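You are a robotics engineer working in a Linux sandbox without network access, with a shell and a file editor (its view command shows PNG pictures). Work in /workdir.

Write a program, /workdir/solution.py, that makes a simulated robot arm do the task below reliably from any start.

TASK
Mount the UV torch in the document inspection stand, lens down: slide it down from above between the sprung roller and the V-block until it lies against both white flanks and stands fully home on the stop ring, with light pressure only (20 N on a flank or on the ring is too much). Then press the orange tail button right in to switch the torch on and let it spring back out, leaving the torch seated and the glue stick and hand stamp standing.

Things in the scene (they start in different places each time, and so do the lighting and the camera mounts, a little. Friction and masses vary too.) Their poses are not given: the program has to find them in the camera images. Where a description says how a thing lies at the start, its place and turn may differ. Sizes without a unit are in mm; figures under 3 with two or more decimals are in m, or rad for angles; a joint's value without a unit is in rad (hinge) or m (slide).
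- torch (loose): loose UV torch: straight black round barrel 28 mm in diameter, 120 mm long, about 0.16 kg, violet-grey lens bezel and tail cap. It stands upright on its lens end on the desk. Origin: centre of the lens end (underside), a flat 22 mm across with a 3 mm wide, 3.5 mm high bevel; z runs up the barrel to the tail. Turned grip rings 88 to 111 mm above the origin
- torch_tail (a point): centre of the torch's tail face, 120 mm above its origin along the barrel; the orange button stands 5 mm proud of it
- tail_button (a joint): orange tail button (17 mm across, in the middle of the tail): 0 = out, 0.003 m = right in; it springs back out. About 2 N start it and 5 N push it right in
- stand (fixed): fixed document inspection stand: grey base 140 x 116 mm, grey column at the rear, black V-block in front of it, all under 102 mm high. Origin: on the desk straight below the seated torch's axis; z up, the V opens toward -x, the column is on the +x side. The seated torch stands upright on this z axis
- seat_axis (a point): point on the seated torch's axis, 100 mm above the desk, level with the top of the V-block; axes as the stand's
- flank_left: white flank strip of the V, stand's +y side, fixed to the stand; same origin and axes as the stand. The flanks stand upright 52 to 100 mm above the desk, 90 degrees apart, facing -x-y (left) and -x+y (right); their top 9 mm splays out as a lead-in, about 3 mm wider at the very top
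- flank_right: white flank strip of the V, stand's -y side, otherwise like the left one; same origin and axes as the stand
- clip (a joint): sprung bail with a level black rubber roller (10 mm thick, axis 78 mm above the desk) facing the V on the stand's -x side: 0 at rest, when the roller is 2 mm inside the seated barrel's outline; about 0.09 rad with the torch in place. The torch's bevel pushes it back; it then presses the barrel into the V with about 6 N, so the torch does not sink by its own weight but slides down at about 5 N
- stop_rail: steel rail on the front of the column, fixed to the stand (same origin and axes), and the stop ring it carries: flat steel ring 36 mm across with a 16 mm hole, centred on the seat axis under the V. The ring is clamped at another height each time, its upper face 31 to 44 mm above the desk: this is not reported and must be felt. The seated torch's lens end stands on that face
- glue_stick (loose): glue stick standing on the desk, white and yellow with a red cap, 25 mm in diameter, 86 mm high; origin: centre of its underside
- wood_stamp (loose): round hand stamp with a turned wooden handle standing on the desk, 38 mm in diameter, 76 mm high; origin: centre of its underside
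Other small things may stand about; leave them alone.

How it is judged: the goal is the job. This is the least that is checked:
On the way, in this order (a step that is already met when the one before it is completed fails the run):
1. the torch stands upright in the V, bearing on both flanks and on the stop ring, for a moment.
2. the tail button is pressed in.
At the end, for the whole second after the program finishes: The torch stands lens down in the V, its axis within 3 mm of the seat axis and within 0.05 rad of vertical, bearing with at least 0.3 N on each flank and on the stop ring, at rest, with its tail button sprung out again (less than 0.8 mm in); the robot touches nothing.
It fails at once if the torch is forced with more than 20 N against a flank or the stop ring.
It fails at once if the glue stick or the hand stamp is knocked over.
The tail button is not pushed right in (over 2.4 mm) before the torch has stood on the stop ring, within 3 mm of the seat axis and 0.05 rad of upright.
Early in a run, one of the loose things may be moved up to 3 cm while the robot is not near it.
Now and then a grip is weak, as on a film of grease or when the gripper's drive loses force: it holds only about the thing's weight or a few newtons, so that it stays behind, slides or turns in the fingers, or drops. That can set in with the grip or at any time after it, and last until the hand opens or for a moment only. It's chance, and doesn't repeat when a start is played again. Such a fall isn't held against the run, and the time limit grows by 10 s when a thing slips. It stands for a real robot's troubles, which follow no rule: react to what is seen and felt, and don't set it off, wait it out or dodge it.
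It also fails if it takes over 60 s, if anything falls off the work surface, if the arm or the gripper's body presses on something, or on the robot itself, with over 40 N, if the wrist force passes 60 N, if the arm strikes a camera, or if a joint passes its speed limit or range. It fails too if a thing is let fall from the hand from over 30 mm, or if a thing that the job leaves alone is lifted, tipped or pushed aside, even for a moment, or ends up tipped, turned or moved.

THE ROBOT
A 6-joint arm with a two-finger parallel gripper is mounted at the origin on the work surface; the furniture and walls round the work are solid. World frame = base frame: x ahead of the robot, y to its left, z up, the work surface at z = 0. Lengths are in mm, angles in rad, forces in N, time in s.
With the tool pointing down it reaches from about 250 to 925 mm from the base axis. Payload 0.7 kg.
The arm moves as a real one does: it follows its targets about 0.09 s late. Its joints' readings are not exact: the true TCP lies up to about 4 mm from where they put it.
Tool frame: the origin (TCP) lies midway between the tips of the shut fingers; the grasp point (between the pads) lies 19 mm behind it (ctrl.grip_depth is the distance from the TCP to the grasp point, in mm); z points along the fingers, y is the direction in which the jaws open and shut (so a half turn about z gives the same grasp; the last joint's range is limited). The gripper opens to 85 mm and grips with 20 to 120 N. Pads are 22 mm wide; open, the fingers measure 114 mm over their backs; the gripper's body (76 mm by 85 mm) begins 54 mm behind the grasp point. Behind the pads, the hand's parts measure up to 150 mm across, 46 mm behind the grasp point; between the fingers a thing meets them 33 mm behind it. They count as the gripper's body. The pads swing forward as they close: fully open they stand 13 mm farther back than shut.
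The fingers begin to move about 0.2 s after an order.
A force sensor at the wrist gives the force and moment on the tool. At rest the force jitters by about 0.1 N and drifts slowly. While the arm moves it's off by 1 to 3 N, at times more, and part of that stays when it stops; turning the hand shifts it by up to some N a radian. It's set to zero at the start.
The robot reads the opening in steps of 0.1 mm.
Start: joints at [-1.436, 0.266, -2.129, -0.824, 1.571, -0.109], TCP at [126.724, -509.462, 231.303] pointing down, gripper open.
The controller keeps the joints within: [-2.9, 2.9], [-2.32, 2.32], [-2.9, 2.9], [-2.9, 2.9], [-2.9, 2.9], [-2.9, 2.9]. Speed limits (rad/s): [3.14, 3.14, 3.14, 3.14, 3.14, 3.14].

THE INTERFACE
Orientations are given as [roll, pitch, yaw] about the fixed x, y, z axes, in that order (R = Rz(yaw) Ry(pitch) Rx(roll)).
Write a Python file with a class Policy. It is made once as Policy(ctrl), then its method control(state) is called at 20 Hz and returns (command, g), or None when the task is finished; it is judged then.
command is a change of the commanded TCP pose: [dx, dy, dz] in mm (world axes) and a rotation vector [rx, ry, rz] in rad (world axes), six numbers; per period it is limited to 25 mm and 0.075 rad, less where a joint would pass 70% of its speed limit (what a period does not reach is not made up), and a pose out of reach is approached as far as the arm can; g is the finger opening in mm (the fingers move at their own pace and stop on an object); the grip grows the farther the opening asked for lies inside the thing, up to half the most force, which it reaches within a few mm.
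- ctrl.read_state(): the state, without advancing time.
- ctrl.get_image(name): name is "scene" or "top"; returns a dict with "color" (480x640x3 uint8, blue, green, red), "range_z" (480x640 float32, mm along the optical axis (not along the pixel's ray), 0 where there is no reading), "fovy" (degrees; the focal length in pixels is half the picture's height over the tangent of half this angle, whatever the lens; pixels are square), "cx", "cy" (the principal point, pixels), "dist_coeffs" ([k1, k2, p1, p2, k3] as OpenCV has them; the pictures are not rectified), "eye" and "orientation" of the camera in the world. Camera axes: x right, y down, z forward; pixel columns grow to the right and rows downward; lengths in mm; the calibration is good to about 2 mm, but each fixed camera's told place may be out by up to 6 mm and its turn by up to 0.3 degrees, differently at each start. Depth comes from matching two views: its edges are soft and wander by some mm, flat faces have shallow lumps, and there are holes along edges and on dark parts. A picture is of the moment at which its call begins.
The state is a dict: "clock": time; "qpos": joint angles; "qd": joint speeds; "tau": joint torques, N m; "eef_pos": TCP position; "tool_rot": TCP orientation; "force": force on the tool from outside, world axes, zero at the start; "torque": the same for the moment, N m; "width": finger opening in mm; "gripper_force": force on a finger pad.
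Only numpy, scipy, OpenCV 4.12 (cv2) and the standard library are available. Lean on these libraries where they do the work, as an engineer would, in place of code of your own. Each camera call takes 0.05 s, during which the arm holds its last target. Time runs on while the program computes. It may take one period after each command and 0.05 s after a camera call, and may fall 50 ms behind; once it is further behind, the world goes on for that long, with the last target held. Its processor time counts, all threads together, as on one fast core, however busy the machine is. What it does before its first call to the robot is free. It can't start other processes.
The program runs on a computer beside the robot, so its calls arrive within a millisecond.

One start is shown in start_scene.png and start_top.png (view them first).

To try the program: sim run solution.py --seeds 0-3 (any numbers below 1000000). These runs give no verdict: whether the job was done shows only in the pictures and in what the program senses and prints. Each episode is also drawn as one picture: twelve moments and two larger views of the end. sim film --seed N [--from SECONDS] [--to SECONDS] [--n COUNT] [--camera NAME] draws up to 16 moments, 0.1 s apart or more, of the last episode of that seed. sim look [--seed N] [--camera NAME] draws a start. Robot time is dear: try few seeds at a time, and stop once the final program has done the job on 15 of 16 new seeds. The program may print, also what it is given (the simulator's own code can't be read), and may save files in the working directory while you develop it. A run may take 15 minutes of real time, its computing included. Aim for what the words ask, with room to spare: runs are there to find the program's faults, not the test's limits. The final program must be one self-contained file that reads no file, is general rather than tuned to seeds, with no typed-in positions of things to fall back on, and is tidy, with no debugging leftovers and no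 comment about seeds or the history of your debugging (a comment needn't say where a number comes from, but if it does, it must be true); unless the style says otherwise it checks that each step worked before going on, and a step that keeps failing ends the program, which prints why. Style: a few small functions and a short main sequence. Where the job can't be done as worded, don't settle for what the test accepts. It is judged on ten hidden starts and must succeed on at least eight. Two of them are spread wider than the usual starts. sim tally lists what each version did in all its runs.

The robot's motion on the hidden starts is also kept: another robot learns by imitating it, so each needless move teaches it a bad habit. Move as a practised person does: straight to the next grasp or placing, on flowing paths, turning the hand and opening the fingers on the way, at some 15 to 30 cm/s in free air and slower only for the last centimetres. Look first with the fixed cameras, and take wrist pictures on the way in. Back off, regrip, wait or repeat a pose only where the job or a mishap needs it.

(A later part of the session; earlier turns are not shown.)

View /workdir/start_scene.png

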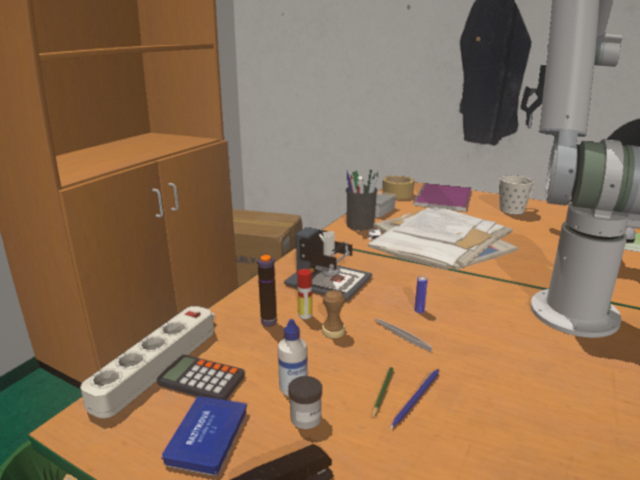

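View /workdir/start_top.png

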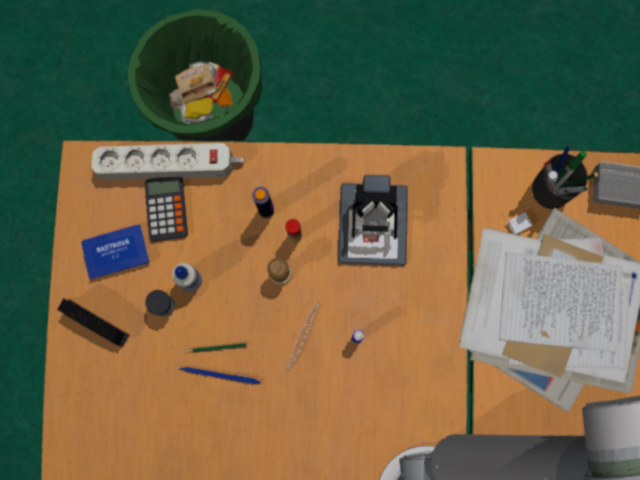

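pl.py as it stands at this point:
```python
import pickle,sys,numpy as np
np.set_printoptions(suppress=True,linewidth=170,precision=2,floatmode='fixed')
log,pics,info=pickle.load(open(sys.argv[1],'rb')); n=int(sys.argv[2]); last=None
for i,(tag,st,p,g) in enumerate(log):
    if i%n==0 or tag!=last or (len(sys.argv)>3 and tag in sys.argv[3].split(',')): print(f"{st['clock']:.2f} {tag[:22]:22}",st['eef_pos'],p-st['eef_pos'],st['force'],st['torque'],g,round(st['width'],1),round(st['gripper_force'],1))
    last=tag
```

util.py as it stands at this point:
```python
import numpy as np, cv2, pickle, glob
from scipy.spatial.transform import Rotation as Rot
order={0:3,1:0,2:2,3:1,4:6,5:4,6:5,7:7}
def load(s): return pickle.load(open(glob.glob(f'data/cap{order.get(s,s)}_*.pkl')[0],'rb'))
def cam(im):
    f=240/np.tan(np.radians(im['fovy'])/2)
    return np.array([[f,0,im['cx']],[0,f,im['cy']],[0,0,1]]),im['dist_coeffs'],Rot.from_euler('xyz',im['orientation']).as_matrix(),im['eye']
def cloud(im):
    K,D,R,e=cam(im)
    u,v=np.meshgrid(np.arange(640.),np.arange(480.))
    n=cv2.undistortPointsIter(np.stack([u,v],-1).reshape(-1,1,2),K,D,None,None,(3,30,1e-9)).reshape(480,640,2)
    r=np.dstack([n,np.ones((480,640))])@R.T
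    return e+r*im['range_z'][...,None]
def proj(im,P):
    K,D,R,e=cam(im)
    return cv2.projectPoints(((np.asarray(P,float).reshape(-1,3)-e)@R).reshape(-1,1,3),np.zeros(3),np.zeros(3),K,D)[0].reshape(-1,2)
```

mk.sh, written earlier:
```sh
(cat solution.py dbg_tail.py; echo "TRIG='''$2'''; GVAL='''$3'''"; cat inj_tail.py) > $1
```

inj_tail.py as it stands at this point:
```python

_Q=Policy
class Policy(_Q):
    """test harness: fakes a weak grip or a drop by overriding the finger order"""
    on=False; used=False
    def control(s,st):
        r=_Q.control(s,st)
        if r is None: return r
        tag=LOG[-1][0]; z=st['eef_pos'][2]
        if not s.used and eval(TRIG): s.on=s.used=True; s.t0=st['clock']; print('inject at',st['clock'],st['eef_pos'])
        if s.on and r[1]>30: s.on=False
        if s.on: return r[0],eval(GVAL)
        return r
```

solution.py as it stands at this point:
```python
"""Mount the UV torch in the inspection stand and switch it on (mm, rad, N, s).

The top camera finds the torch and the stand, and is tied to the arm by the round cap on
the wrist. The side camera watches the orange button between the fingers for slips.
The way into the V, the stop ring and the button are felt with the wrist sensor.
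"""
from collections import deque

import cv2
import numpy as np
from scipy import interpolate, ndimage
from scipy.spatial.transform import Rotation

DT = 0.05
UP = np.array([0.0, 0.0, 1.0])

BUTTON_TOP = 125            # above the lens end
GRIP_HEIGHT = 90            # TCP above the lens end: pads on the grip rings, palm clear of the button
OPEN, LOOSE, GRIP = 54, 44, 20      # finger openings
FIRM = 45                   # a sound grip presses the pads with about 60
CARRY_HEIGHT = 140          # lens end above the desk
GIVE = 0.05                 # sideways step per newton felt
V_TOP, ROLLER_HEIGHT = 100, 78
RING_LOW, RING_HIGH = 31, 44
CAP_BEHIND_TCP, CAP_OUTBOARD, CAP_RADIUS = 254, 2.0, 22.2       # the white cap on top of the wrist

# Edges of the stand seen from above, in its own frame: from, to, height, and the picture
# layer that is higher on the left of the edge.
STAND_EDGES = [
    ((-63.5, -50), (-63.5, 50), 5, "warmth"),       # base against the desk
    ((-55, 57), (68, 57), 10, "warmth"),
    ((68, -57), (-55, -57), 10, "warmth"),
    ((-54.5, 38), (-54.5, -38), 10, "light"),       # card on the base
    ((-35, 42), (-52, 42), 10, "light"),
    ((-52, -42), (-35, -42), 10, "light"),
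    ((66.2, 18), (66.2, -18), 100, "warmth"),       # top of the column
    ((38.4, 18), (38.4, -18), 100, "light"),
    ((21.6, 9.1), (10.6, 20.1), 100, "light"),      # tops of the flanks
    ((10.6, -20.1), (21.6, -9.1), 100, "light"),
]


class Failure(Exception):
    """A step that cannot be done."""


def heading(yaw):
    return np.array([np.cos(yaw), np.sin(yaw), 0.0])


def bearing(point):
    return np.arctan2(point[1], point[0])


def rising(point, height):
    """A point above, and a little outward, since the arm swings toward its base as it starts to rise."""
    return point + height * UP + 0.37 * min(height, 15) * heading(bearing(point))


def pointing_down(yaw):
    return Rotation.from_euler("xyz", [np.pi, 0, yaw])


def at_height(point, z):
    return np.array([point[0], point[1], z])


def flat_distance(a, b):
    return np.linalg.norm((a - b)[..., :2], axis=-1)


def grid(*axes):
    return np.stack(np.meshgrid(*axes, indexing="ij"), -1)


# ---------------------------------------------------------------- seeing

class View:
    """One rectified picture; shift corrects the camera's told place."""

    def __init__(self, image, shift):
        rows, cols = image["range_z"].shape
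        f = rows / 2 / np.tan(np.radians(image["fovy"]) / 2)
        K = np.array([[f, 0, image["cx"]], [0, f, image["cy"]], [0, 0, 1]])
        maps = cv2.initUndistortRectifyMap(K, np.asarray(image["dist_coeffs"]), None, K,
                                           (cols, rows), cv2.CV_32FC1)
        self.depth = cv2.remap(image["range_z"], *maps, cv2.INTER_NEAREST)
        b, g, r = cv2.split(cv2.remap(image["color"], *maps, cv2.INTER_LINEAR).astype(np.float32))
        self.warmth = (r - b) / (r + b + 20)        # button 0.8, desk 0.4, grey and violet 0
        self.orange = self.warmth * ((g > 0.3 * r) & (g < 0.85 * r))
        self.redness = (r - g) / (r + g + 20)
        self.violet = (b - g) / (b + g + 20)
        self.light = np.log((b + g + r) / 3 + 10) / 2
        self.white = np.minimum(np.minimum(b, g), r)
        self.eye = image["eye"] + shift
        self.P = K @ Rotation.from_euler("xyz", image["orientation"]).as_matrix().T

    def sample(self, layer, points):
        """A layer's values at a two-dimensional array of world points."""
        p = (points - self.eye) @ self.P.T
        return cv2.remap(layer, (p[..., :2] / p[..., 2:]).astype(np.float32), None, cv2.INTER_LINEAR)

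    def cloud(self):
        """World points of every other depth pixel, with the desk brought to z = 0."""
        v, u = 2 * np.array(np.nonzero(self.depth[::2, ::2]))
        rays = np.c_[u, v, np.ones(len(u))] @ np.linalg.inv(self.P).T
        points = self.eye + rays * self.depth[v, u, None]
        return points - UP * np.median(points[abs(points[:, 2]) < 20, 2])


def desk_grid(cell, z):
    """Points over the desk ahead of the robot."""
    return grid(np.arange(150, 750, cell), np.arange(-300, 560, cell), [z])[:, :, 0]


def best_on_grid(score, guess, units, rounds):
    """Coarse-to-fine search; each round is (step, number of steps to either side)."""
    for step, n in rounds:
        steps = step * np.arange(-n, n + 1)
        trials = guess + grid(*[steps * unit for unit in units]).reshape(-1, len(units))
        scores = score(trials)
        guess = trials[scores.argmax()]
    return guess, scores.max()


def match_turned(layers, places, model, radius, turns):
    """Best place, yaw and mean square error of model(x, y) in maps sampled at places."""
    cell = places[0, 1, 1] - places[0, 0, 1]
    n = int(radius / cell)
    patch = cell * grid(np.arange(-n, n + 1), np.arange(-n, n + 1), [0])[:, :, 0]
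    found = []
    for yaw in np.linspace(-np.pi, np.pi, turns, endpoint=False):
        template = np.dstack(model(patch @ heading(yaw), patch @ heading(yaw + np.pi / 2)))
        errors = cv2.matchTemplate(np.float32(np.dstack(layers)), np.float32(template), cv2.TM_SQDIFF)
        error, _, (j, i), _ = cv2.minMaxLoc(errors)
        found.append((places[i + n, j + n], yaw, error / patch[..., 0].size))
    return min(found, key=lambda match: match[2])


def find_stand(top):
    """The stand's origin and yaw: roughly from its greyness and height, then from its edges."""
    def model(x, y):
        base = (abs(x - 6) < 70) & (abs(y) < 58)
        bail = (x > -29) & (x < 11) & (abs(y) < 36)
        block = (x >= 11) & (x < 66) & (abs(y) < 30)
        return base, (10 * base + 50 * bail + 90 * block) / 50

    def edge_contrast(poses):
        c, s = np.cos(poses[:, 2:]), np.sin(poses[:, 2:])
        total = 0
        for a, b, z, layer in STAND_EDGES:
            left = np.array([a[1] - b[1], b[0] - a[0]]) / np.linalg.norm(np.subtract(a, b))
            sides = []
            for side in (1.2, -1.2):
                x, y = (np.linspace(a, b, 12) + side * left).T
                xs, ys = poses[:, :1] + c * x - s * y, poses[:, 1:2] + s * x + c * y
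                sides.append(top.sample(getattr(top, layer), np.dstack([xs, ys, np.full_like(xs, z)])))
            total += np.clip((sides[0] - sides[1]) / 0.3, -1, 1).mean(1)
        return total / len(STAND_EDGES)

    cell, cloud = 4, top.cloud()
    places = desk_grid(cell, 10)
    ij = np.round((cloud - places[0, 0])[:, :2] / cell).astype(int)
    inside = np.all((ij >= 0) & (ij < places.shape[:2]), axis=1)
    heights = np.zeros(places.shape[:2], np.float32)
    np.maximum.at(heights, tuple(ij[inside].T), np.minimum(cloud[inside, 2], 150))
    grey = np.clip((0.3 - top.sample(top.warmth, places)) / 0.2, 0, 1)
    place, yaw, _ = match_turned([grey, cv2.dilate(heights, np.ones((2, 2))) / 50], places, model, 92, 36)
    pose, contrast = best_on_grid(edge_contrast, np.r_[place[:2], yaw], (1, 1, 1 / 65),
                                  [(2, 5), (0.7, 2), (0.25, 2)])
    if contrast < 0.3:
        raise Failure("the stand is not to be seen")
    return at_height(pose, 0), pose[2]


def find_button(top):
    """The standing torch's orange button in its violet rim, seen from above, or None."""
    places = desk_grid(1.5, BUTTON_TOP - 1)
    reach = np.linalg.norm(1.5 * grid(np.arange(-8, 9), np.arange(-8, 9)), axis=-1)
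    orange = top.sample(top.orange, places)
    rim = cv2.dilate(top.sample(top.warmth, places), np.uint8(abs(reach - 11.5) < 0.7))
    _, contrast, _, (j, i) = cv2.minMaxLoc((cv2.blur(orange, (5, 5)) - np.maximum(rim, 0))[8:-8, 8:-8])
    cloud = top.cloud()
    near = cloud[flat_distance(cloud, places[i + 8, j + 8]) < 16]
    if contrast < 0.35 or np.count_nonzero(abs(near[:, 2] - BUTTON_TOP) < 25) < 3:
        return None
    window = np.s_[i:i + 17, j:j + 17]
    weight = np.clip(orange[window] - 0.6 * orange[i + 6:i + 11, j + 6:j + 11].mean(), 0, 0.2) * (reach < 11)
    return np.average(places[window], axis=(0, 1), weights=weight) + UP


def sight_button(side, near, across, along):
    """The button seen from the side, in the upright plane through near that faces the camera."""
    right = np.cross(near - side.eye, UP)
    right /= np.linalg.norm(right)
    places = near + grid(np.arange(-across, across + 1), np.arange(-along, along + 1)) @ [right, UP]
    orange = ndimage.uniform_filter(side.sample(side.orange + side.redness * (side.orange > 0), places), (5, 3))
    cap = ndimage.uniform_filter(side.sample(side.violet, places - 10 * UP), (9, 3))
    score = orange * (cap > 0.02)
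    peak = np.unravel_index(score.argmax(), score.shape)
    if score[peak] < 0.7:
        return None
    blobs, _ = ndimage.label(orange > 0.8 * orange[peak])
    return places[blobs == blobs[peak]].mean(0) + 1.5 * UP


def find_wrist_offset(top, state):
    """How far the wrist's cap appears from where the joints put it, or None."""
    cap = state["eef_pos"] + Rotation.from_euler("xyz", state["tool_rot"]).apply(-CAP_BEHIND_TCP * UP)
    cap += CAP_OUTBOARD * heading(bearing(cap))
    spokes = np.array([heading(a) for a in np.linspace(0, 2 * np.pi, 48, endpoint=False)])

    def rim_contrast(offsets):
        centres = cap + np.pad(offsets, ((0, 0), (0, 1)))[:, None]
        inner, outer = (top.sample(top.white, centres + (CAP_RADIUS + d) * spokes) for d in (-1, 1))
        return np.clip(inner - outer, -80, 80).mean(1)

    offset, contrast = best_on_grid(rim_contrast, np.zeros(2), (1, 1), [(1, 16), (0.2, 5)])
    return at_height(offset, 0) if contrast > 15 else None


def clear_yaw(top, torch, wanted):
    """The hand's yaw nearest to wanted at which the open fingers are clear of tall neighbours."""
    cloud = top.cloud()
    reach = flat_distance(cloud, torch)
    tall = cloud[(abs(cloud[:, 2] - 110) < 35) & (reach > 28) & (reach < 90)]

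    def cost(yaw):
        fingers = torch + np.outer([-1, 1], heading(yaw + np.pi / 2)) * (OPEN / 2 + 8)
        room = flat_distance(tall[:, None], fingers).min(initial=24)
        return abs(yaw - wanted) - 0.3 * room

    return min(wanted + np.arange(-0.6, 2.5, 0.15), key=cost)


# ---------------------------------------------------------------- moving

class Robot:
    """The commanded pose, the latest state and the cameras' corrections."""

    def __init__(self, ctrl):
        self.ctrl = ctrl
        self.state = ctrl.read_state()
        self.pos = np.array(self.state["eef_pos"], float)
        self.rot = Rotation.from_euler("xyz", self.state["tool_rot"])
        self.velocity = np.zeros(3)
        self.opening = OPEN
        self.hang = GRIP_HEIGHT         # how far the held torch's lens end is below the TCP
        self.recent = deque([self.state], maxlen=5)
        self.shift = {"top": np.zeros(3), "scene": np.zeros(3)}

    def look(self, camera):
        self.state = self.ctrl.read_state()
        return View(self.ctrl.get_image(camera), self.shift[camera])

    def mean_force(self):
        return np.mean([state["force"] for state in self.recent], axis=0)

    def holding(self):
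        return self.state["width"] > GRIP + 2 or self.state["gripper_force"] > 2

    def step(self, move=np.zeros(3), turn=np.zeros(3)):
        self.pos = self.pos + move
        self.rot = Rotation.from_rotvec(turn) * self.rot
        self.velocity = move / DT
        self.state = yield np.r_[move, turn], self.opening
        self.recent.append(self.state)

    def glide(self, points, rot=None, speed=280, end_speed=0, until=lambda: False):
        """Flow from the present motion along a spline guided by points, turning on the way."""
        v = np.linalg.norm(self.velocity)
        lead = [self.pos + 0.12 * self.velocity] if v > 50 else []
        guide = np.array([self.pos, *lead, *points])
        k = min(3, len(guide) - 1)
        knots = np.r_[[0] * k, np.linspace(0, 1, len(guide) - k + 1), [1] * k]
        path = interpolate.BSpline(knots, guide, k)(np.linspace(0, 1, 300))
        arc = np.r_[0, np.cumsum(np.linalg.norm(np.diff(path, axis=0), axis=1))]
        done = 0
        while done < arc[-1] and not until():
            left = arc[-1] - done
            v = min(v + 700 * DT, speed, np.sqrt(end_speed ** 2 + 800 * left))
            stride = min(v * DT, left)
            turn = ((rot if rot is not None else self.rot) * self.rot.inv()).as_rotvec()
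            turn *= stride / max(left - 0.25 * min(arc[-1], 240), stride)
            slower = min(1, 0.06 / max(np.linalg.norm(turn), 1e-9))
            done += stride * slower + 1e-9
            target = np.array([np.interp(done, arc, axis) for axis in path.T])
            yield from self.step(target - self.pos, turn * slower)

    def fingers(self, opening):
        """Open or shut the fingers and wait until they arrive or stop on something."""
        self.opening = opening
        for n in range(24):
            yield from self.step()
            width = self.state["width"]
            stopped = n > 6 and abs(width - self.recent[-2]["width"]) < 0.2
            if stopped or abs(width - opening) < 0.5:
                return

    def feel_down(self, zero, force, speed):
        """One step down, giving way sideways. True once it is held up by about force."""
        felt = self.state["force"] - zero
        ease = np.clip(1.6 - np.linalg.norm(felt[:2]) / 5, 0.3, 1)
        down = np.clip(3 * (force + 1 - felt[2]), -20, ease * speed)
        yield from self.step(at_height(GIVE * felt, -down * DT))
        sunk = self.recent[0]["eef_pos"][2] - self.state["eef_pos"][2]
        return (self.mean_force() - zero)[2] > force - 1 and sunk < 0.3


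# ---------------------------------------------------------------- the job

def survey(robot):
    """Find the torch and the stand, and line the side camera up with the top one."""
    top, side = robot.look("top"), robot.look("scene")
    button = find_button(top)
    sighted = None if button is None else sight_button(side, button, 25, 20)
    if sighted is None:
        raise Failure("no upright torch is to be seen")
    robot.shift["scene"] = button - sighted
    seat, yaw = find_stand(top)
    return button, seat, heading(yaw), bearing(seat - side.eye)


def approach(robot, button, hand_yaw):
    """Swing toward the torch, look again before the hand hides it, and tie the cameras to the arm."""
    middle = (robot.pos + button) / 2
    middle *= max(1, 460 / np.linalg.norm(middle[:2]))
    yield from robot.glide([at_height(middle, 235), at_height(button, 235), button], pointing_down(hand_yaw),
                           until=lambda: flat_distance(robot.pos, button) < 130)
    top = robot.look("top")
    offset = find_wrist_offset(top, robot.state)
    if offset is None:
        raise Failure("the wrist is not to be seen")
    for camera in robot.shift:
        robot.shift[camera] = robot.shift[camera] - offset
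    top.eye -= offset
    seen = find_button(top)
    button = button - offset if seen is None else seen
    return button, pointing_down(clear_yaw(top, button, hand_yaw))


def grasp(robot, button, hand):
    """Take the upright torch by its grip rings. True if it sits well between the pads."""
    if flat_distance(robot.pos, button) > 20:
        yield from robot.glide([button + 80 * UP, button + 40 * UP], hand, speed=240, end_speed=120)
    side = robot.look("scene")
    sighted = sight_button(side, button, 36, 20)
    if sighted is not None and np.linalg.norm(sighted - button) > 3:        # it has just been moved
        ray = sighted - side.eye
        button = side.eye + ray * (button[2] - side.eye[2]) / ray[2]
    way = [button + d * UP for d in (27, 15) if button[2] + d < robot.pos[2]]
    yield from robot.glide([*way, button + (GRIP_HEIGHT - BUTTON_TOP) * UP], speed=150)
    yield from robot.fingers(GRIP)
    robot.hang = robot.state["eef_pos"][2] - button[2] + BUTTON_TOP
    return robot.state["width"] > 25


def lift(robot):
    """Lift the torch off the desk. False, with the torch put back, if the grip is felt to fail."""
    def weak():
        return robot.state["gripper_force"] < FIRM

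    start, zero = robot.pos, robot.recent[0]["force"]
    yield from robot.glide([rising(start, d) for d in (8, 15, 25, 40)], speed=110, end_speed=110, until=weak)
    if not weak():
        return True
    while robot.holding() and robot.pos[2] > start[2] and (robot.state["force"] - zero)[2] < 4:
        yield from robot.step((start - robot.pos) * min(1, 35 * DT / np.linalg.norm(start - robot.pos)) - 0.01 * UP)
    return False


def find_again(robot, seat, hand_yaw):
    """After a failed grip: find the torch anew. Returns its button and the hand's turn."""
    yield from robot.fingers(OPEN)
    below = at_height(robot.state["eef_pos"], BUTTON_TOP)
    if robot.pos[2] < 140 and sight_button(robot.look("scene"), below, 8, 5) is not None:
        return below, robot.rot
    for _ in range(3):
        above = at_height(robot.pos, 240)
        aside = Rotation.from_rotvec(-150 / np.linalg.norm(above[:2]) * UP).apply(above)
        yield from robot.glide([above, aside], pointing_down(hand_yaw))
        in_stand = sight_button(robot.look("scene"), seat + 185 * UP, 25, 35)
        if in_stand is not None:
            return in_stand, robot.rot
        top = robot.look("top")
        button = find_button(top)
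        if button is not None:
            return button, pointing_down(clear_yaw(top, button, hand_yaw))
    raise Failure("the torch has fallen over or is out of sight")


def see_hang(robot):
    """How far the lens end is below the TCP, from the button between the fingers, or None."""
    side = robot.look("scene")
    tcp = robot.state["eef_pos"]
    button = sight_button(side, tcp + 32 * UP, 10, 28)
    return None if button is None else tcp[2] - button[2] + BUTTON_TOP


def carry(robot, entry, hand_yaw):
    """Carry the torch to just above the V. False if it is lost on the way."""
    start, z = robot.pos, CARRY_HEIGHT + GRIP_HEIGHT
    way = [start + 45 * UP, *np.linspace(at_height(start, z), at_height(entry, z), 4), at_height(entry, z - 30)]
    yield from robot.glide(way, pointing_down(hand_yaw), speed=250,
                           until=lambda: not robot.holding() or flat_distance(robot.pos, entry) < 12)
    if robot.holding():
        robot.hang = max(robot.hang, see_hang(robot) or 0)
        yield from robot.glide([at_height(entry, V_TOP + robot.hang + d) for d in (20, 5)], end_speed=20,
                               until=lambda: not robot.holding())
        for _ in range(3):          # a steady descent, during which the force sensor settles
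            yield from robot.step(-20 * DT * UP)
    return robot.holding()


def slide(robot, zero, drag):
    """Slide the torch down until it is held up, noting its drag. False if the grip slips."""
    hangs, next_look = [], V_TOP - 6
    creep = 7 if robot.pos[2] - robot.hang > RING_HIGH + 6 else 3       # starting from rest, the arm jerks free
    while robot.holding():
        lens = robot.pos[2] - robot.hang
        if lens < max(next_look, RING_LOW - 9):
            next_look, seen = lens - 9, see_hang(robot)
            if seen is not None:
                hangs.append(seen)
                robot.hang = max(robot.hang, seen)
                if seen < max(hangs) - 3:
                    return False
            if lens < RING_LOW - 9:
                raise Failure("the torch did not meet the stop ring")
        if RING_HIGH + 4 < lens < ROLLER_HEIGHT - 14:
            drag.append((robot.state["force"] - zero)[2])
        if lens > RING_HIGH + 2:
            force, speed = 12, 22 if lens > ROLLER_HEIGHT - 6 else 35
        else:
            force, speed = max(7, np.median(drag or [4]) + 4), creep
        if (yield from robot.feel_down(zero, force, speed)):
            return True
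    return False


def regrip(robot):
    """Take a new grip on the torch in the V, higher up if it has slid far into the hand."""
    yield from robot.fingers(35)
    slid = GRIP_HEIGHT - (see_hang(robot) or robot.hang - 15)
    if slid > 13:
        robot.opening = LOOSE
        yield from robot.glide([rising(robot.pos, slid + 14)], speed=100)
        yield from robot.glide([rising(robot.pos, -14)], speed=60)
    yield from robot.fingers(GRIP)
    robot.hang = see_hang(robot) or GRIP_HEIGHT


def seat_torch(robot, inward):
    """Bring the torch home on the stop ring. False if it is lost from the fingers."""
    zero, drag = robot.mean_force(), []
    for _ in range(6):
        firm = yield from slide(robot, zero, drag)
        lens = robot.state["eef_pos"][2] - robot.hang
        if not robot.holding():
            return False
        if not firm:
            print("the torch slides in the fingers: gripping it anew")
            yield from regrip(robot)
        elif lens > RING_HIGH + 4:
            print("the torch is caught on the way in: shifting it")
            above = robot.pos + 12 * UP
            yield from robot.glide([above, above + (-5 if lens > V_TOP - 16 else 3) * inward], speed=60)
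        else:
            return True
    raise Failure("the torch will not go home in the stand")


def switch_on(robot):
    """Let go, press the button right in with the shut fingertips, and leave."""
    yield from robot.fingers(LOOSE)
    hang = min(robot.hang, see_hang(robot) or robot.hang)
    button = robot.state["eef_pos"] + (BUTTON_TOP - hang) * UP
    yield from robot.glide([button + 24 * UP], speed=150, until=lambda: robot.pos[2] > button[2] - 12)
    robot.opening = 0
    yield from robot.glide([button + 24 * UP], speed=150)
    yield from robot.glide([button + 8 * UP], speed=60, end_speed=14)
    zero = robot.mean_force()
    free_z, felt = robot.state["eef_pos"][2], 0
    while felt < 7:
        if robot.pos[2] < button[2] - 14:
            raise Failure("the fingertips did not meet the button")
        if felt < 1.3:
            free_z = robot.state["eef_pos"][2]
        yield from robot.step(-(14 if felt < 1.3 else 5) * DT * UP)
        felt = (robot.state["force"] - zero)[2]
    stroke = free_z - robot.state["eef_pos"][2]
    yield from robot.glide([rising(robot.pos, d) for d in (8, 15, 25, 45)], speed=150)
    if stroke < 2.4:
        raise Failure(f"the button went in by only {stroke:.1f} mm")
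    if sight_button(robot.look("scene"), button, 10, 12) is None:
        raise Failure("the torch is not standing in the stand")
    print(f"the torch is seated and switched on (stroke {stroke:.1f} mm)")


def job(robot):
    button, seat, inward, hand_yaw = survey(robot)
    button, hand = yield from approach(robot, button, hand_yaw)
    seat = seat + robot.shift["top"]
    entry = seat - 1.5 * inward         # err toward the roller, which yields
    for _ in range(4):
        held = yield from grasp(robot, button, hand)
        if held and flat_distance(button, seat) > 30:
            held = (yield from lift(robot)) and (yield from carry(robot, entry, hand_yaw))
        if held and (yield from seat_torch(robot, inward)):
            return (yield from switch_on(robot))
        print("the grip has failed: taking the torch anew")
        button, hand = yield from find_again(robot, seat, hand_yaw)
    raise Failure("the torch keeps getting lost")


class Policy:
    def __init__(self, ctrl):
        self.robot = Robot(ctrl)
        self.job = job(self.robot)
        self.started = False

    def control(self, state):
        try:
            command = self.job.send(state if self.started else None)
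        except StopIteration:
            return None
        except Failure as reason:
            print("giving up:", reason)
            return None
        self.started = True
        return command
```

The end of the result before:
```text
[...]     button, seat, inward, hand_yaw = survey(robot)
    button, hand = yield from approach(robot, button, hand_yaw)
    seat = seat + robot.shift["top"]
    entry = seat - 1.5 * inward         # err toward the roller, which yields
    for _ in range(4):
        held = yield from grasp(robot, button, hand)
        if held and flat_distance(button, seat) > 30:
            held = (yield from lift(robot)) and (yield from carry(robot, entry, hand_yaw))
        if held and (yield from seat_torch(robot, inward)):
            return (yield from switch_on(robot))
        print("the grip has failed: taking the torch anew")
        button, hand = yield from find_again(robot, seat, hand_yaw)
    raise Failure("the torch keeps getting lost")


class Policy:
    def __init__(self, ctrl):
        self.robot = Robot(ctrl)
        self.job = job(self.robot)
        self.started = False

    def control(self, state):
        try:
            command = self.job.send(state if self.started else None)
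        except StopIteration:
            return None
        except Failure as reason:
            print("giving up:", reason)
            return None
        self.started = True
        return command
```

```bash
cd /workdir; python3 - <<'E'
s=open('solution.py').read()
s=s.replace('''[at_height(middle, 235), at_height(button, 235), button], pointing_down(hand_yaw),
                           until=lambda: flat_distance(robot.pos, button) < 130)''','''[at_height(middle, 235), at_height(button, 235), button + 40 * UP],
                           pointing_down(hand_yaw), until=lambda: flat_distance(robot.pos, button) < 80)''')
s=s.replace("[button + 80 * UP, button + 40 * UP]","[button + 72 * UP, button + 40 * UP]")
a=s.index('    while robot.holding() and robot.pos[2] > start[2]'); b=s.index('    return False\n\n\ndef find_again')
s=s[:a]+'''    yield from robot.step()
    yield from robot.glide([start], speed=35,
                           until=lambda: not robot.holding() or (robot.state["force"] - zero)[2] > 4)
'''+s[b:]
blk='''        in_stand = sight_button(robot.look("scene"), seat + 185 * UP, 25, 35)
        if in_stand is not None:
            return in_stand, robot.rot
'''
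s=s.replace(blk,'').replace('''    raise Failure("the torch has fallen''',blk+'''    raise Failure("the torch has fallen''')
s=s.replace('''    hangs, next_look = [], V_TOP - 6
    creep = 7 if robot.pos[2] - robot.hang > RING_HIGH + 6 else 3       # starting from rest, the arm jerks free
''','''    hangs, next_look = [], V_TOP - 6
    # The arm starts from rest with a jerk, so a start close to the ring has to be slower.
    creep = 7 if robot.pos[2] - robot.hang > RING_HIGH + 6 else 3
''')
a=s.index('def switch_on'); b=s.index('def job')
s=s[:a]+'''def let_go(robot):
    """Release the torch and bring the shut fingertips over its button. Returns the button's place."""
    yield from robot.fingers(LOOSE)
    hang = min(robot.hang, see_hang(robot) or robot.hang)
    button = robot.state["eef_pos"] + (BUTTON_TOP - hang) * UP
    yield from robot.glide([button + 24 * UP], speed=150, until=lambda: robot.pos[2] > button[2] - 12)
    robot.opening = 0
    yield from robot.glide([button + 24 * UP], speed=150)
    return button


def switch_on(robot, button):
    """Press the button until it bottoms out, then rise clear and check the result."""
    yield from robot.glide([button + 8 * UP], speed=60, end_speed=14)
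    zero = robot.mean_force()
    free_z, felt = robot.state["eef_pos"][2], 0
    while felt < PRESS:
        if robot.pos[2] < button[2] - 14:
            raise Failure("the fingertips did not meet the button")
        if felt < TOUCH:
            free_z = robot.state["eef_pos"][2]
        yield from robot.step(-(14 if felt < TOUCH else 5) * DT * UP)
        felt = (robot.state["force"] - zero)[2]
    stroke = free_z - robot.state["eef_pos"][2]
    yield from robot.glide([rising(robot.pos, d) for d in (8, 15, 25, 45)], speed=150)
    if stroke < 2.4:
        raise Failure(f"the button went in by only {stroke:.1f} mm")
    if sight_button(robot.look("scene"), button, 10, 12) is None:
        raise Failure("the torch is not standing in the stand")
    print("the torch is seated and switched on")


'''+s[b:]
s=s.replace("            return (yield from switch_on(robot))\n","            break\n").replace('''    raise Failure("the torch keeps getting lost")
''','''    else:
        raise Failure("the torch keeps getting lost")
    button = yield from let_go(robot)
    yield from switch_on(robot, button)
''')
s=s.replace("CARRY_HEIGHT = 140 ","TOUCH, PRESS = 1.3, 7       # forces that tell the button is touched, and right in\nCARRY_HEIGHT = 140 ")
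open('solution.py','w').write(s)
E
sh mk.sh i1.py "'slide' in tag and z<165" "27.99"; sed -i 's/if s.on and r\[1\]>30: s.on=False/if s.on and r[1]>30: s.on=False; s.n=getattr(s,"n",0)+1; s.used=s.n>1/' i1.py; sim run i1.py --seeds 9;  sh mk.sh i2.py "'lift' in tag" "28.2"; sim run i2.py --seeds 0
```

```text
seed 9: ran (18.35 s, 0.1 s of it while the program computed)
  peaks (forces smoothed over 0.04 s; joint_speed as a share of its limit): {'wrist_N': 9.83, 'joint_speed': 0.24}
  printed:
    inject at 9.6 [474.23089265  -7.46684005 163.68222244]
    the torch slides in the fingers: gripping it anew
    inject at 14.1 [475.16254572  -6.77138146 119.75973442]
    the torch is seated and switched on
    data/r_473_325.pkl btn [473.4 325.3 125. ] [486.5 331.  125. ] off [array([5.6, 2. , 0. ])] yaw [-1.13]
    seat err 0.4 -0.4 z 119.8 | slide Flat 4.7 Fz 6.0 drag 4.0 | press Fz 9.1 lat 2.6 | grip min 1
    hang [92.8, 92.8, 93.0, 93.1, 93.1, 92.9, 92.6, 91.7, 82.4, 81.4, 81.9, 81.9, 81.2]
seed 9 drawn, picture: /workdir/pics/film_31_9.png
1 run
seed 0: ran (16.41 s, 0.11 s of it while the program computed)
  peaks (forces smoothed over 0.04 s; joint_speed as a share of its limit): {'wrist_N': 11.26, 'joint_speed': 0.28}
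  printed:
    inject at 4.6583 [444.34599821 218.09305333  91.65417799]
    the grip has failed: taking the torch anew
    the torch is seated and switched on
    data/r_443_235.pkl btn [443.7 235.2 125. ] [443.7 217.6 125. ] off [array([2.6, 0.6, 0. ])] yaw [-1.06]
    seat err -3.5 1.0 z 132.0 | slide Flat 5.8 Fz 10.7 drag 2.1 | press Fz 9.5 lat 2.8 | grip min 57
    hang [91.6, 91.7, 91.9, 91.8, 92.1, 92.2, 92.2, 91.6]
seed 0 drawn, picture: /workdir/pics/film_32_0.png
1 run
```

```bash
cd /workdir; sh mk.sh i1.py "'slide' in tag and z<165" "27.99"; sed -i 's/slid > 13/slid > 5/' i1.py; sim run i1.py --seeds 9; python3 pl.py data/r_473_325.pkl 2 | awk '$1>12.9 && $1<17' | cut -c1-135
```

```text
seed 9: ran (18.77 s, 0.12 s of it while the program computed)
  peaks (forces smoothed over 0.04 s; joint_speed as a share of its limit): {'wrist_N': 14.48, 'joint_speed': 0.24}
  printed:
    inject at 9.5667 [474.19083421  -7.20590179 164.94472455]
    the torch slides in the fingers: gripping it anew
    the torch is seated and switched on
    data/r_473_325.pkl btn [473.4 325.3 125. ] [486.5 330.9 125. ] off [array([5.6, 2. , 0. ])] yaw [-1.13]
    seat err 1.2 -0.9 z 128.8 | slide Flat 7.0 Fz 14.4 drag 4.0 | press Fz 10.1 lat 3.2 | grip min 1
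    hang [92.8, 92.8, 93.0, 93.2, 93.1, 92.6, 92.7, 92.2, 83.0, 82.0, 91.0, 91.0, 90.8]
seed 9 drawn, picture: /workdir/pics/film_33_9.png
1 run
12.92 seat_torch/slide/feel_ [475.30  -6.96 122.39] [-0.06  0.13 -1.47] [ 0.00 -0.18  2.51] [ 0.04 -0.03  0.00] 20 28.0 1.1
13.02 seat_torch/slide/feel_ [475.29  -6.92 121.67] [-0.03  0.04 -1.46] [ 0.08 -0.32  2.28] [ 0.00 -0.02 -0.01] 20 28.0 1.1
13.12 seat_torch/regrip/fing [475.28  -6.89 120.94] [-0.03  0.00 -1.08] [-0.31 -0.34  2.30] [ 0.00 -0.01 -0.01] 35 28.0 1.1
13.27 seat_torch/regrip/fing [475.26  -6.87 120.29] [-0.01 -0.02 -0.43] [-0.31 -0.21  2.23] [ 0.00 -0.01  0.00] 35 28.0 1.2
13.37 seat_torch/regrip/fing [475.26  -6.87 120.29] [-0.01 -0.02 -0.43] [-0.34 -0.21  2.27] [ 0.01 -0.01  0.00] 35 28.0 1.2
13.47 seat_torch/regrip/glid [475.01  -6.84 120.14] [ 0.67 -0.06  1.41] [-0.13 -0.13 -0.25] [0.01 0.00 0.01] 44 34.9 0.0
13.62 seat_torch/regrip/glid [474.82  -6.81 120.01] [ 2.94 -0.11  9.79] [ 0.66 -0.18  0.26] [-0.00 -0.05 -0.00] 44 34.9 0.0
13.72 seat_torch/regrip/glid [472.45  -6.49 121.68] [ 7.47 -0.47 16.72] [-0.26 -0.12 -0.93] [0.01 0.04 0.00] 44 34.9 0.0
13.82 seat_torch/regrip/glid [475.48  -6.90 131.09] [ 5.32 -0.07 10.81] [-0.09  0.49 -0.11] [ 0.00 -0.03  0.00] 44 44.0 0.0
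13.92 seat_torch/regrip/glid [478.15  -7.26 138.24] [ 0.68  0.32 -1.67] [ 0.19 -0.63  0.54] [-0.00 -0.03 -0.01] 44 44.0 0.0
14.02 seat_torch/regrip/glid [479.60  -7.46 139.46] [-2.85  0.55 -8.51] [-0.48  0.02  0.41] [-0.01 -0.01 -0.01] 44 44.0 0.0
14.12 seat_torch/regrip/glid [479.87  -7.50 136.43] [-4.25  0.60 -8.53] [-0.01  0.52  0.47] [ 0.00 -0.01  0.00] 44 44.0 0.0
14.17 seat_torch/regrip/fing [478.19  -7.27 133.07] [-2.57  0.37 -5.17] [-0.52 -0.29 -0.68] [ 0.00  0.02 -0.00] 20 44.0 0.0
14.22 seat_torch/regrip/fing [476.71  -7.07 130.31] [-1.09  0.17 -2.41] [-0.45 -0.02 -0.64] [0.01 0.02 0.00] 20 44.0 0.0
14.32 seat_torch/regrip/fing [475.93  -6.96 128.60] [-0.31  0.07 -0.70] [-0.01  0.18 -0.25] [ 0.01 -0.00 -0.01] 20 44.0 0.0
14.42 seat_torch/regrip/fing [476.07  -6.98 128.71] [-0.45  0.08 -0.81] [ 0.18  0.10 -0.45] [ 0.01  0.01 -0.01] 20 38.0 0.0
14.52 seat_torch/regrip/fing [476.03  -7.08 128.81] [-0.41  0.18 -0.92] [-8.31 -1.83 14.40] [-0.47  1.97 -0.01] 20 26.6 59.3
14.57 seat_torch/slide/feel_ [475.99  -7.07 128.82] [-0.70  0.05  0.06] [-6.92 -2.14 12.56] [-0.51  1.60 -0.00] 20 26.6 59.2
14.72 let_go/fingers         [475.99  -7.07 128.82] [-0.70  0.05  0.06] [-6.86 -2.22 12.58] [-0.50  1.57 -0.01] 44 26.6 59.2
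14.82 let_go/fingers         [475.99  -7.07 128.82] [-0.70  0.05  0.05] [-6.80 -2.00 12.68] [-0.51  1.58 -0.02] 44 26.6 59.2
14.92 let_go/fingers         [475.99  -7.07 128.82] [-0.70  0.05  0.06] [-6.84 -2.00 12.54] [-0.51  1.58 -0.02] 44 26.6 59.2
15.02 let_go/fingers         [475.90  -6.90 128.70] [-0.61 -0.12  0.18] [0.15 0.14 0.32] [ 0.01 -0.01 -0.01] 44 40.0 0.0
15.07 let_go/glide           [475.80  -6.88 128.62] [-0.50 -0.13  2.01] [-0.02  0.19 -0.21] [ 0.03  0.01 -0.01] 44 43.8 0.0
15.17 let_go/glide           [475.45  -6.83 128.35] [-0.11 -0.17  5.78] [ 0.50 -0.03  0.39] [ 0.01 -0.01 -0.01] 44 44.0 0.0
15.27 let_go/glide           [473.25  -6.54 129.39] [ 2.19 -0.43 16.99] [ 0.65  0.12 -1.16] [-0.00 -0.02  0.01] 44 44.0 0.0
15.37 let_go/glide           [471.12  -6.25 137.71] [ 4.46 -0.69 23.67] [-0.27  0.08 -1.11] [ 0.01 -0.01  0.01] 0 44.0 0.0
15.47 let_go/glide           [471.84  -6.35 152.51] [ 3.85 -0.56 22.04] [-0.58 -0.52 -1.19] [ 0.00 -0.00  0.01] 0 44.0 0.0
15.57 let_go/glide           [472.56  -6.44 167.35] [ 3.21 -0.45 15.95] [-0.46  0.52  0.15] [ 0.01 -0.01  0.00] 0 44.0 0.0
15.67 let_go/glide           [472.96  -6.50 178.35] [ 2.84 -0.38  8.42] [-0.33  0.35  0.48] [ 0.01 -0.00  0.00] 0 30.8 0.0
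15.72 switch_on/glide        [473.15  -6.52 182.04] [ 2.65 -0.36  2.15] [-0.47 -0.12  0.21] [ 0.01  0.00 -0.00] 0 23.2 0.0
15.77 switch_on/glide        [473.71  -6.60 184.55] [ 2.09 -0.28 -3.36] [-0.51 -0.20  0.97] [-0.00  0.01  0.00] 0 15.7 0.0
15.87 switch_on/glide        [475.02  -6.77 184.84] [ 0.78 -0.11 -9.65] [-0.35 -0.02  0.23] [ 0.02  0.01 -0.00] 0 1.0 0.0
15.97 switch_on/glide        [477.96  -7.17 181.31] [ -2.16   0.29 -10.54] [-0.08 -0.10  0.38] [ 0.02 -0.03  0.00] 0 0.0 0.0
16.02 switch_on              [477.65  -7.13 177.60] [-1.85  0.25 -7.53] [-0.20  0.21  0.05] [ 0.00 -0.02 -0.01] 0 0.0 0.0
16.07 switch_on              [476.89  -7.03 174.11] [-1.09  0.15 -4.74] [-0.32  0.11 -0.28] [-0.00  0.01 -0.00] 0 0.0 0.0
16.17 switch_on              [476.22  -6.94 170.63] [-0.42  0.06 -2.66] [-0.16  0.31 -0.36] [ 0.00 -0.01 -0.00] 0 0.0 0.0
16.27 switch_on              [476.26  -6.94 169.32] [-0.46  0.06 -2.75] [0.05 0.13 0.12] [0.01 0.00 0.01] 0 0.0 0.0
16.37 switch_on              [476.15  -6.93 167.92] [-0.35  0.05 -2.75] [0.08 0.09 0.13] [ 0.01 -0.00  0.01] 0 0.0 0.0
16.47 switch_on              [476.27  -6.94 166.66] [-0.47  0.06 -1.99] [-0.80  0.40  2.56] [0.04 0.18 0.00] 0 0.0 1.3
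16.57 switch_on              [476.27  -6.94 165.82] [-0.46  0.06 -1.65] [-0.71 -0.11  3.30] [0.05 0.18 0.01] 0 0.0 1.7
16.67 switch_on              [476.27  -6.94 165.33] [-0.46  0.06 -1.66] [-1.04  0.05  3.77] [0.05 0.17 0.01] 0 0.0 1.9
16.77 switch_on              [476.26  -6.94 164.82] [-0.46  0.06 -1.65] [-1.11 -0.16  4.32] [ 0.04  0.17 -0.00] 0 0.0 2.2
16.87 switch_on              [476.25  -6.94 164.29] [-0.45  0.06 -1.62] [-0.83 -0.02  4.82] [ 0.03  0.16 -0.01] 0 0.0 2.4
16.92 switch_on/glide        [476.42  -6.96 164.20] [0.07 0.07 0.34] [-2.31 -0.02  8.03] [ 0.08  0.44 -0.01] 0 0.0 4.1
16.97 switch_on/glide        [476.54  -6.98 164.19] [1.24 0.07 3.88] [-2.57  0.34  9.16] [ 0.08  0.50 -0.01] 0 0.0 4.6
```

```bash
cd /workdir; sim run solution.py --seeds 100-107 2>&1 | sed 's/peaks.*: {/{/'
```

```text
seed 100: ran (14.72 s, 0.12 s of it while the program computed)
  {'wrist_N': 10.79, 'joint_speed': 0.25}
  printed:
    the torch is seated and switched on
seed 101: ran (15.82 s, 0.12 s of it while the program computed)
  {'wrist_N': 11.01, 'joint_speed': 0.26}
  printed:
    the torch is seated and switched on
seed 102: ran (14.65 s, 0.1 s of it while the program computed)
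  {'wrist_N': 10.5, 'joint_speed': 0.24}
  printed:
    the torch is seated and switched on
seed 103: ran (14.32 s, 0.12 s of it while the program computed)
  {'wrist_N': 11.42, 'joint_speed': 0.29}
  printed:
    the torch is seated and switched on
seed 104: stopped at 3.81 s: the force at the wrist passed 60 N (3.81 s, 0.1 s of it while the program computed)
  {'wrist_N': 60.49, 'joint_speed': 0.25}
seed 105: ran (15.32 s, 0.12 s of it while the program computed)
  {'wrist_N': 11.89, 'joint_speed': 0.26}
  printed:
    the torch is seated and switched on
seed 106: ran (14.01 s, 0.11 s of it while the program computed)
  {'wrist_N': 11.39, 'joint_speed': 0.26}
  printed:
    the torch is seated and switched on
seed 107: stopped at 3.97 s: the force at the wrist passed 60 N (3.97 s, 0.09 s of it while the program computed)
  {'wrist_N': 63.41, 'joint_speed': 0.27}
seed 100 drawn, picture: /workdir/pics/film_41_100.png
seed 101 drawn, picture: /workdir/pics/film_41_101.png
seed 102 drawn, picture: /workdir/pics/film_41_102.png
seed 103 drawn, picture: /workdir/pics/film_41_103.png
seed 104 drawn, picture: /workdir/pics/film_41_104.png
seed 105 drawn, picture: /workdir/pics/film_41_105.png
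seed 106 drawn, picture: /workdir/pics/film_41_106.png
seed 107 drawn, picture: /workdir/pics/film_41_107.png
8 run
```

View /workdir/pics/film_41_104.png

View /workdir/pics/film_41_107.png

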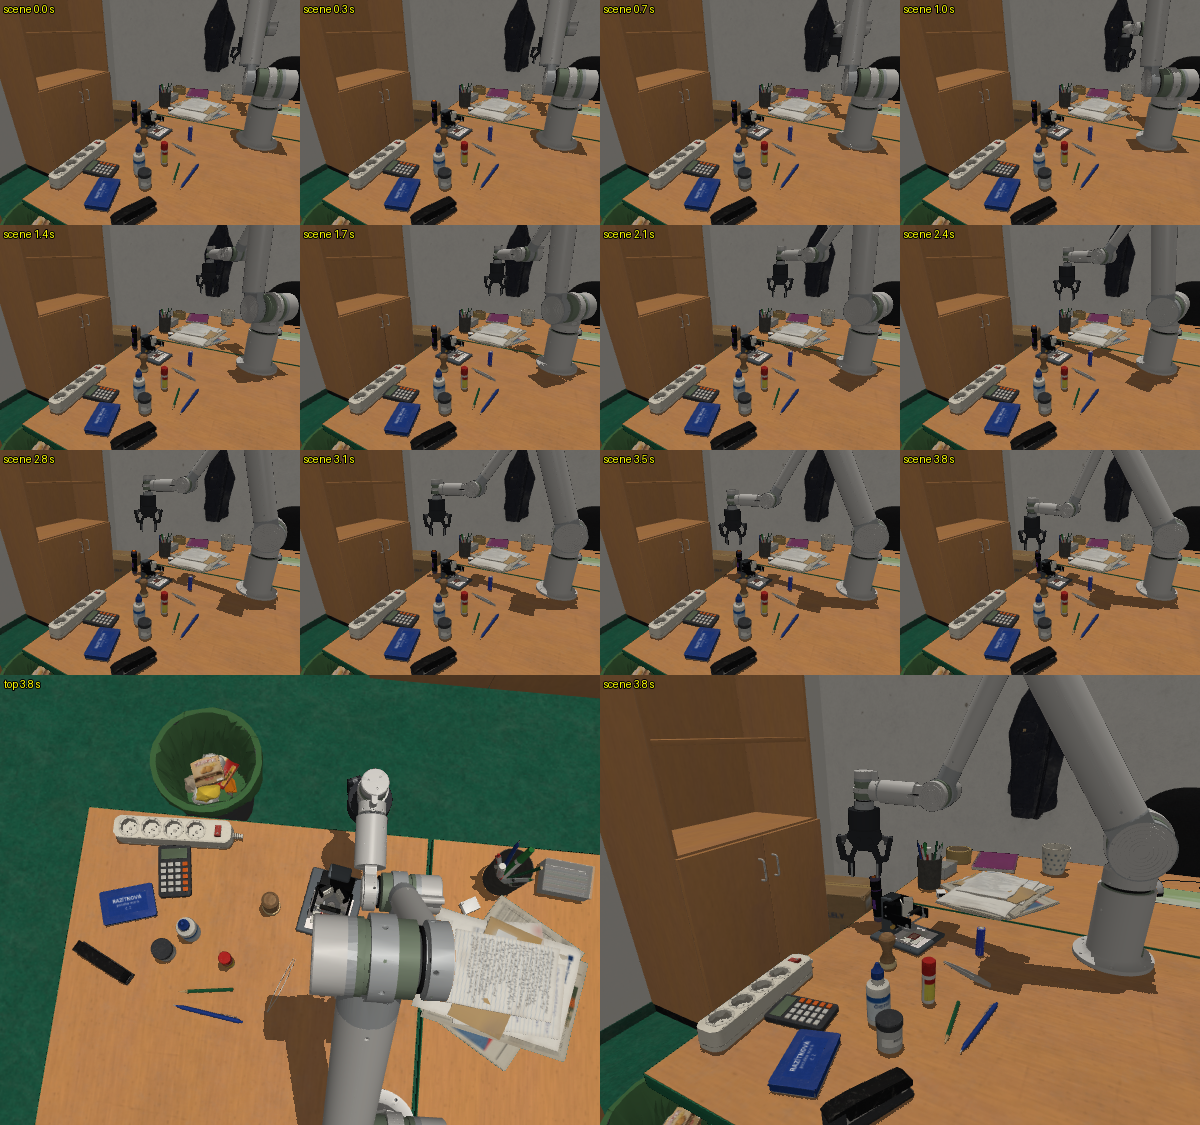

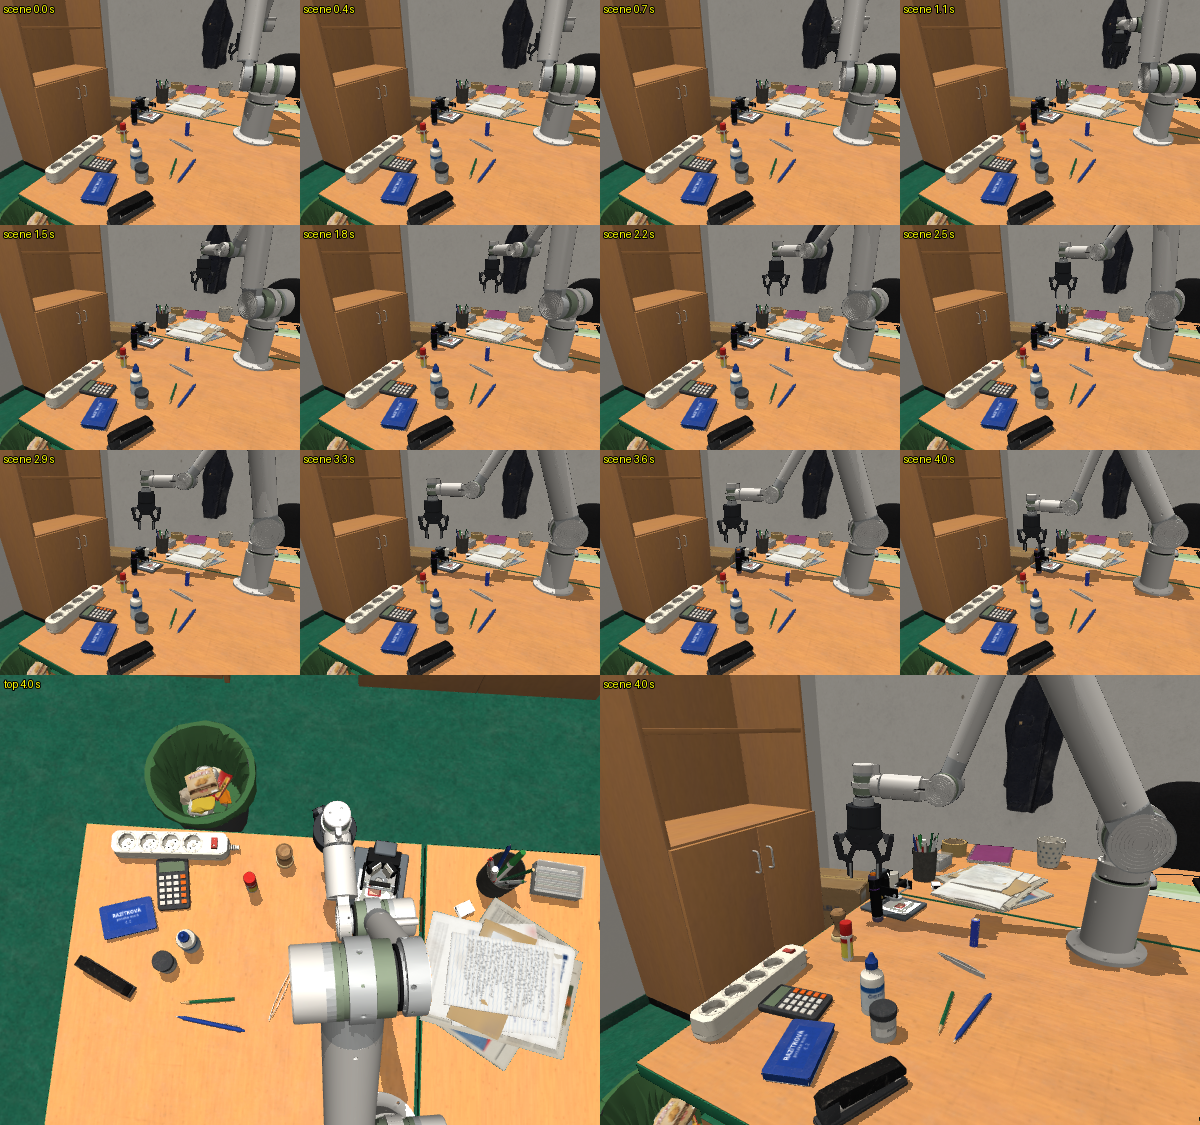

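```bash
cd /workdir; cat solution.py dbg_tail.py > dbg.py; cat >> dbg.py <<'E'
_g=Robot.glide
def glide(self,pts,*a,**k):
    if len(PICS)>=4:
        for _ in range(4):
            yield from self.step(); self.look('scene')
        raise Failure('stop')
    yield from _g(self,pts,*a,**k)
Robot.glide=glide
E
sim run dbg.py --seeds 104,107 | grep -v peaks; cat > v12.py <<'E'
from util import *; import os
from solution import *
np.set_printoptions(suppress=True,precision=1,linewidth=170)
rows=[]
for f in sorted(glob.glob('data/r_*.pkl'),key=os.path.getmtime)[-2:]:
    log,pics,info=pickle.load(open(f,'rb')); b=info['find_button'][0]; print(f,info['sight_button'],[(p[2]['clock'],p[2]['eef_pos']) for p in pics[2:5]]); row=[]
    for k in (0,2,1,3,4,7):
        _,n,st,im=pics[k]; c=proj(im,b)[0].astype(int)
        row.append(cv2.resize(im['color'][c[1]-50:c[1]+50,c[0]-40:c[0]+40],None,fx=4,fy=4,interpolation=0))
    rows.append(np.hstack(row))
cv2.imwrite('pics/z.png',np.vstack(rows))
E
python3 v12.py
```

View /workdir/pics/z.png

```text
seed 104: ran (5.01 s, 0.11 s of it while the program computed)
  printed:
    giving up: stop
    data/r_555_83.pkl btn [555.4  83.1 125. ] [561.8  79.4 125. ] off [array([-6.4,  3.8,  0. ])] yaw [-1.13]
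    list index out of range
    hang []
seed 107: ran (5.11 s, 0.11 s of it while the program computed)
  printed:
    giving up: stop
    data/r_520_124.pkl btn [520.9 124.1 125. ] [522.5 125.9 125. ] off [array([-1.6, -1.8,  0. ])] yaw [-1.1]
    list index out of range
    hang []
seed 104 drawn, picture: /workdir/pics/film_43_104.png
seed 107 drawn, picture: /workdir/pics/film_43_107.png
2 run
data/r_555_83.pkl [array([560.8,  86.4, 125.6]), array([540.7,  66.2, 124.8])] [(2.7583, array([507.3,   1.1, 213.8])), (3.2583, array([558.9,  77.8, 177.5])), (3.3583, array([561.5,  79.5, 168. ]))]
data/r_520_124.pkl [array([525.7, 127. , 122.2]), array([503.8, 114.4, 129.6])] [(2.8083, array([481.5,  34.1, 213.7])), (3.3583, array([521.4, 125.2, 174. ])), (3.4583, array([523. , 126.2, 167.8]))]
```

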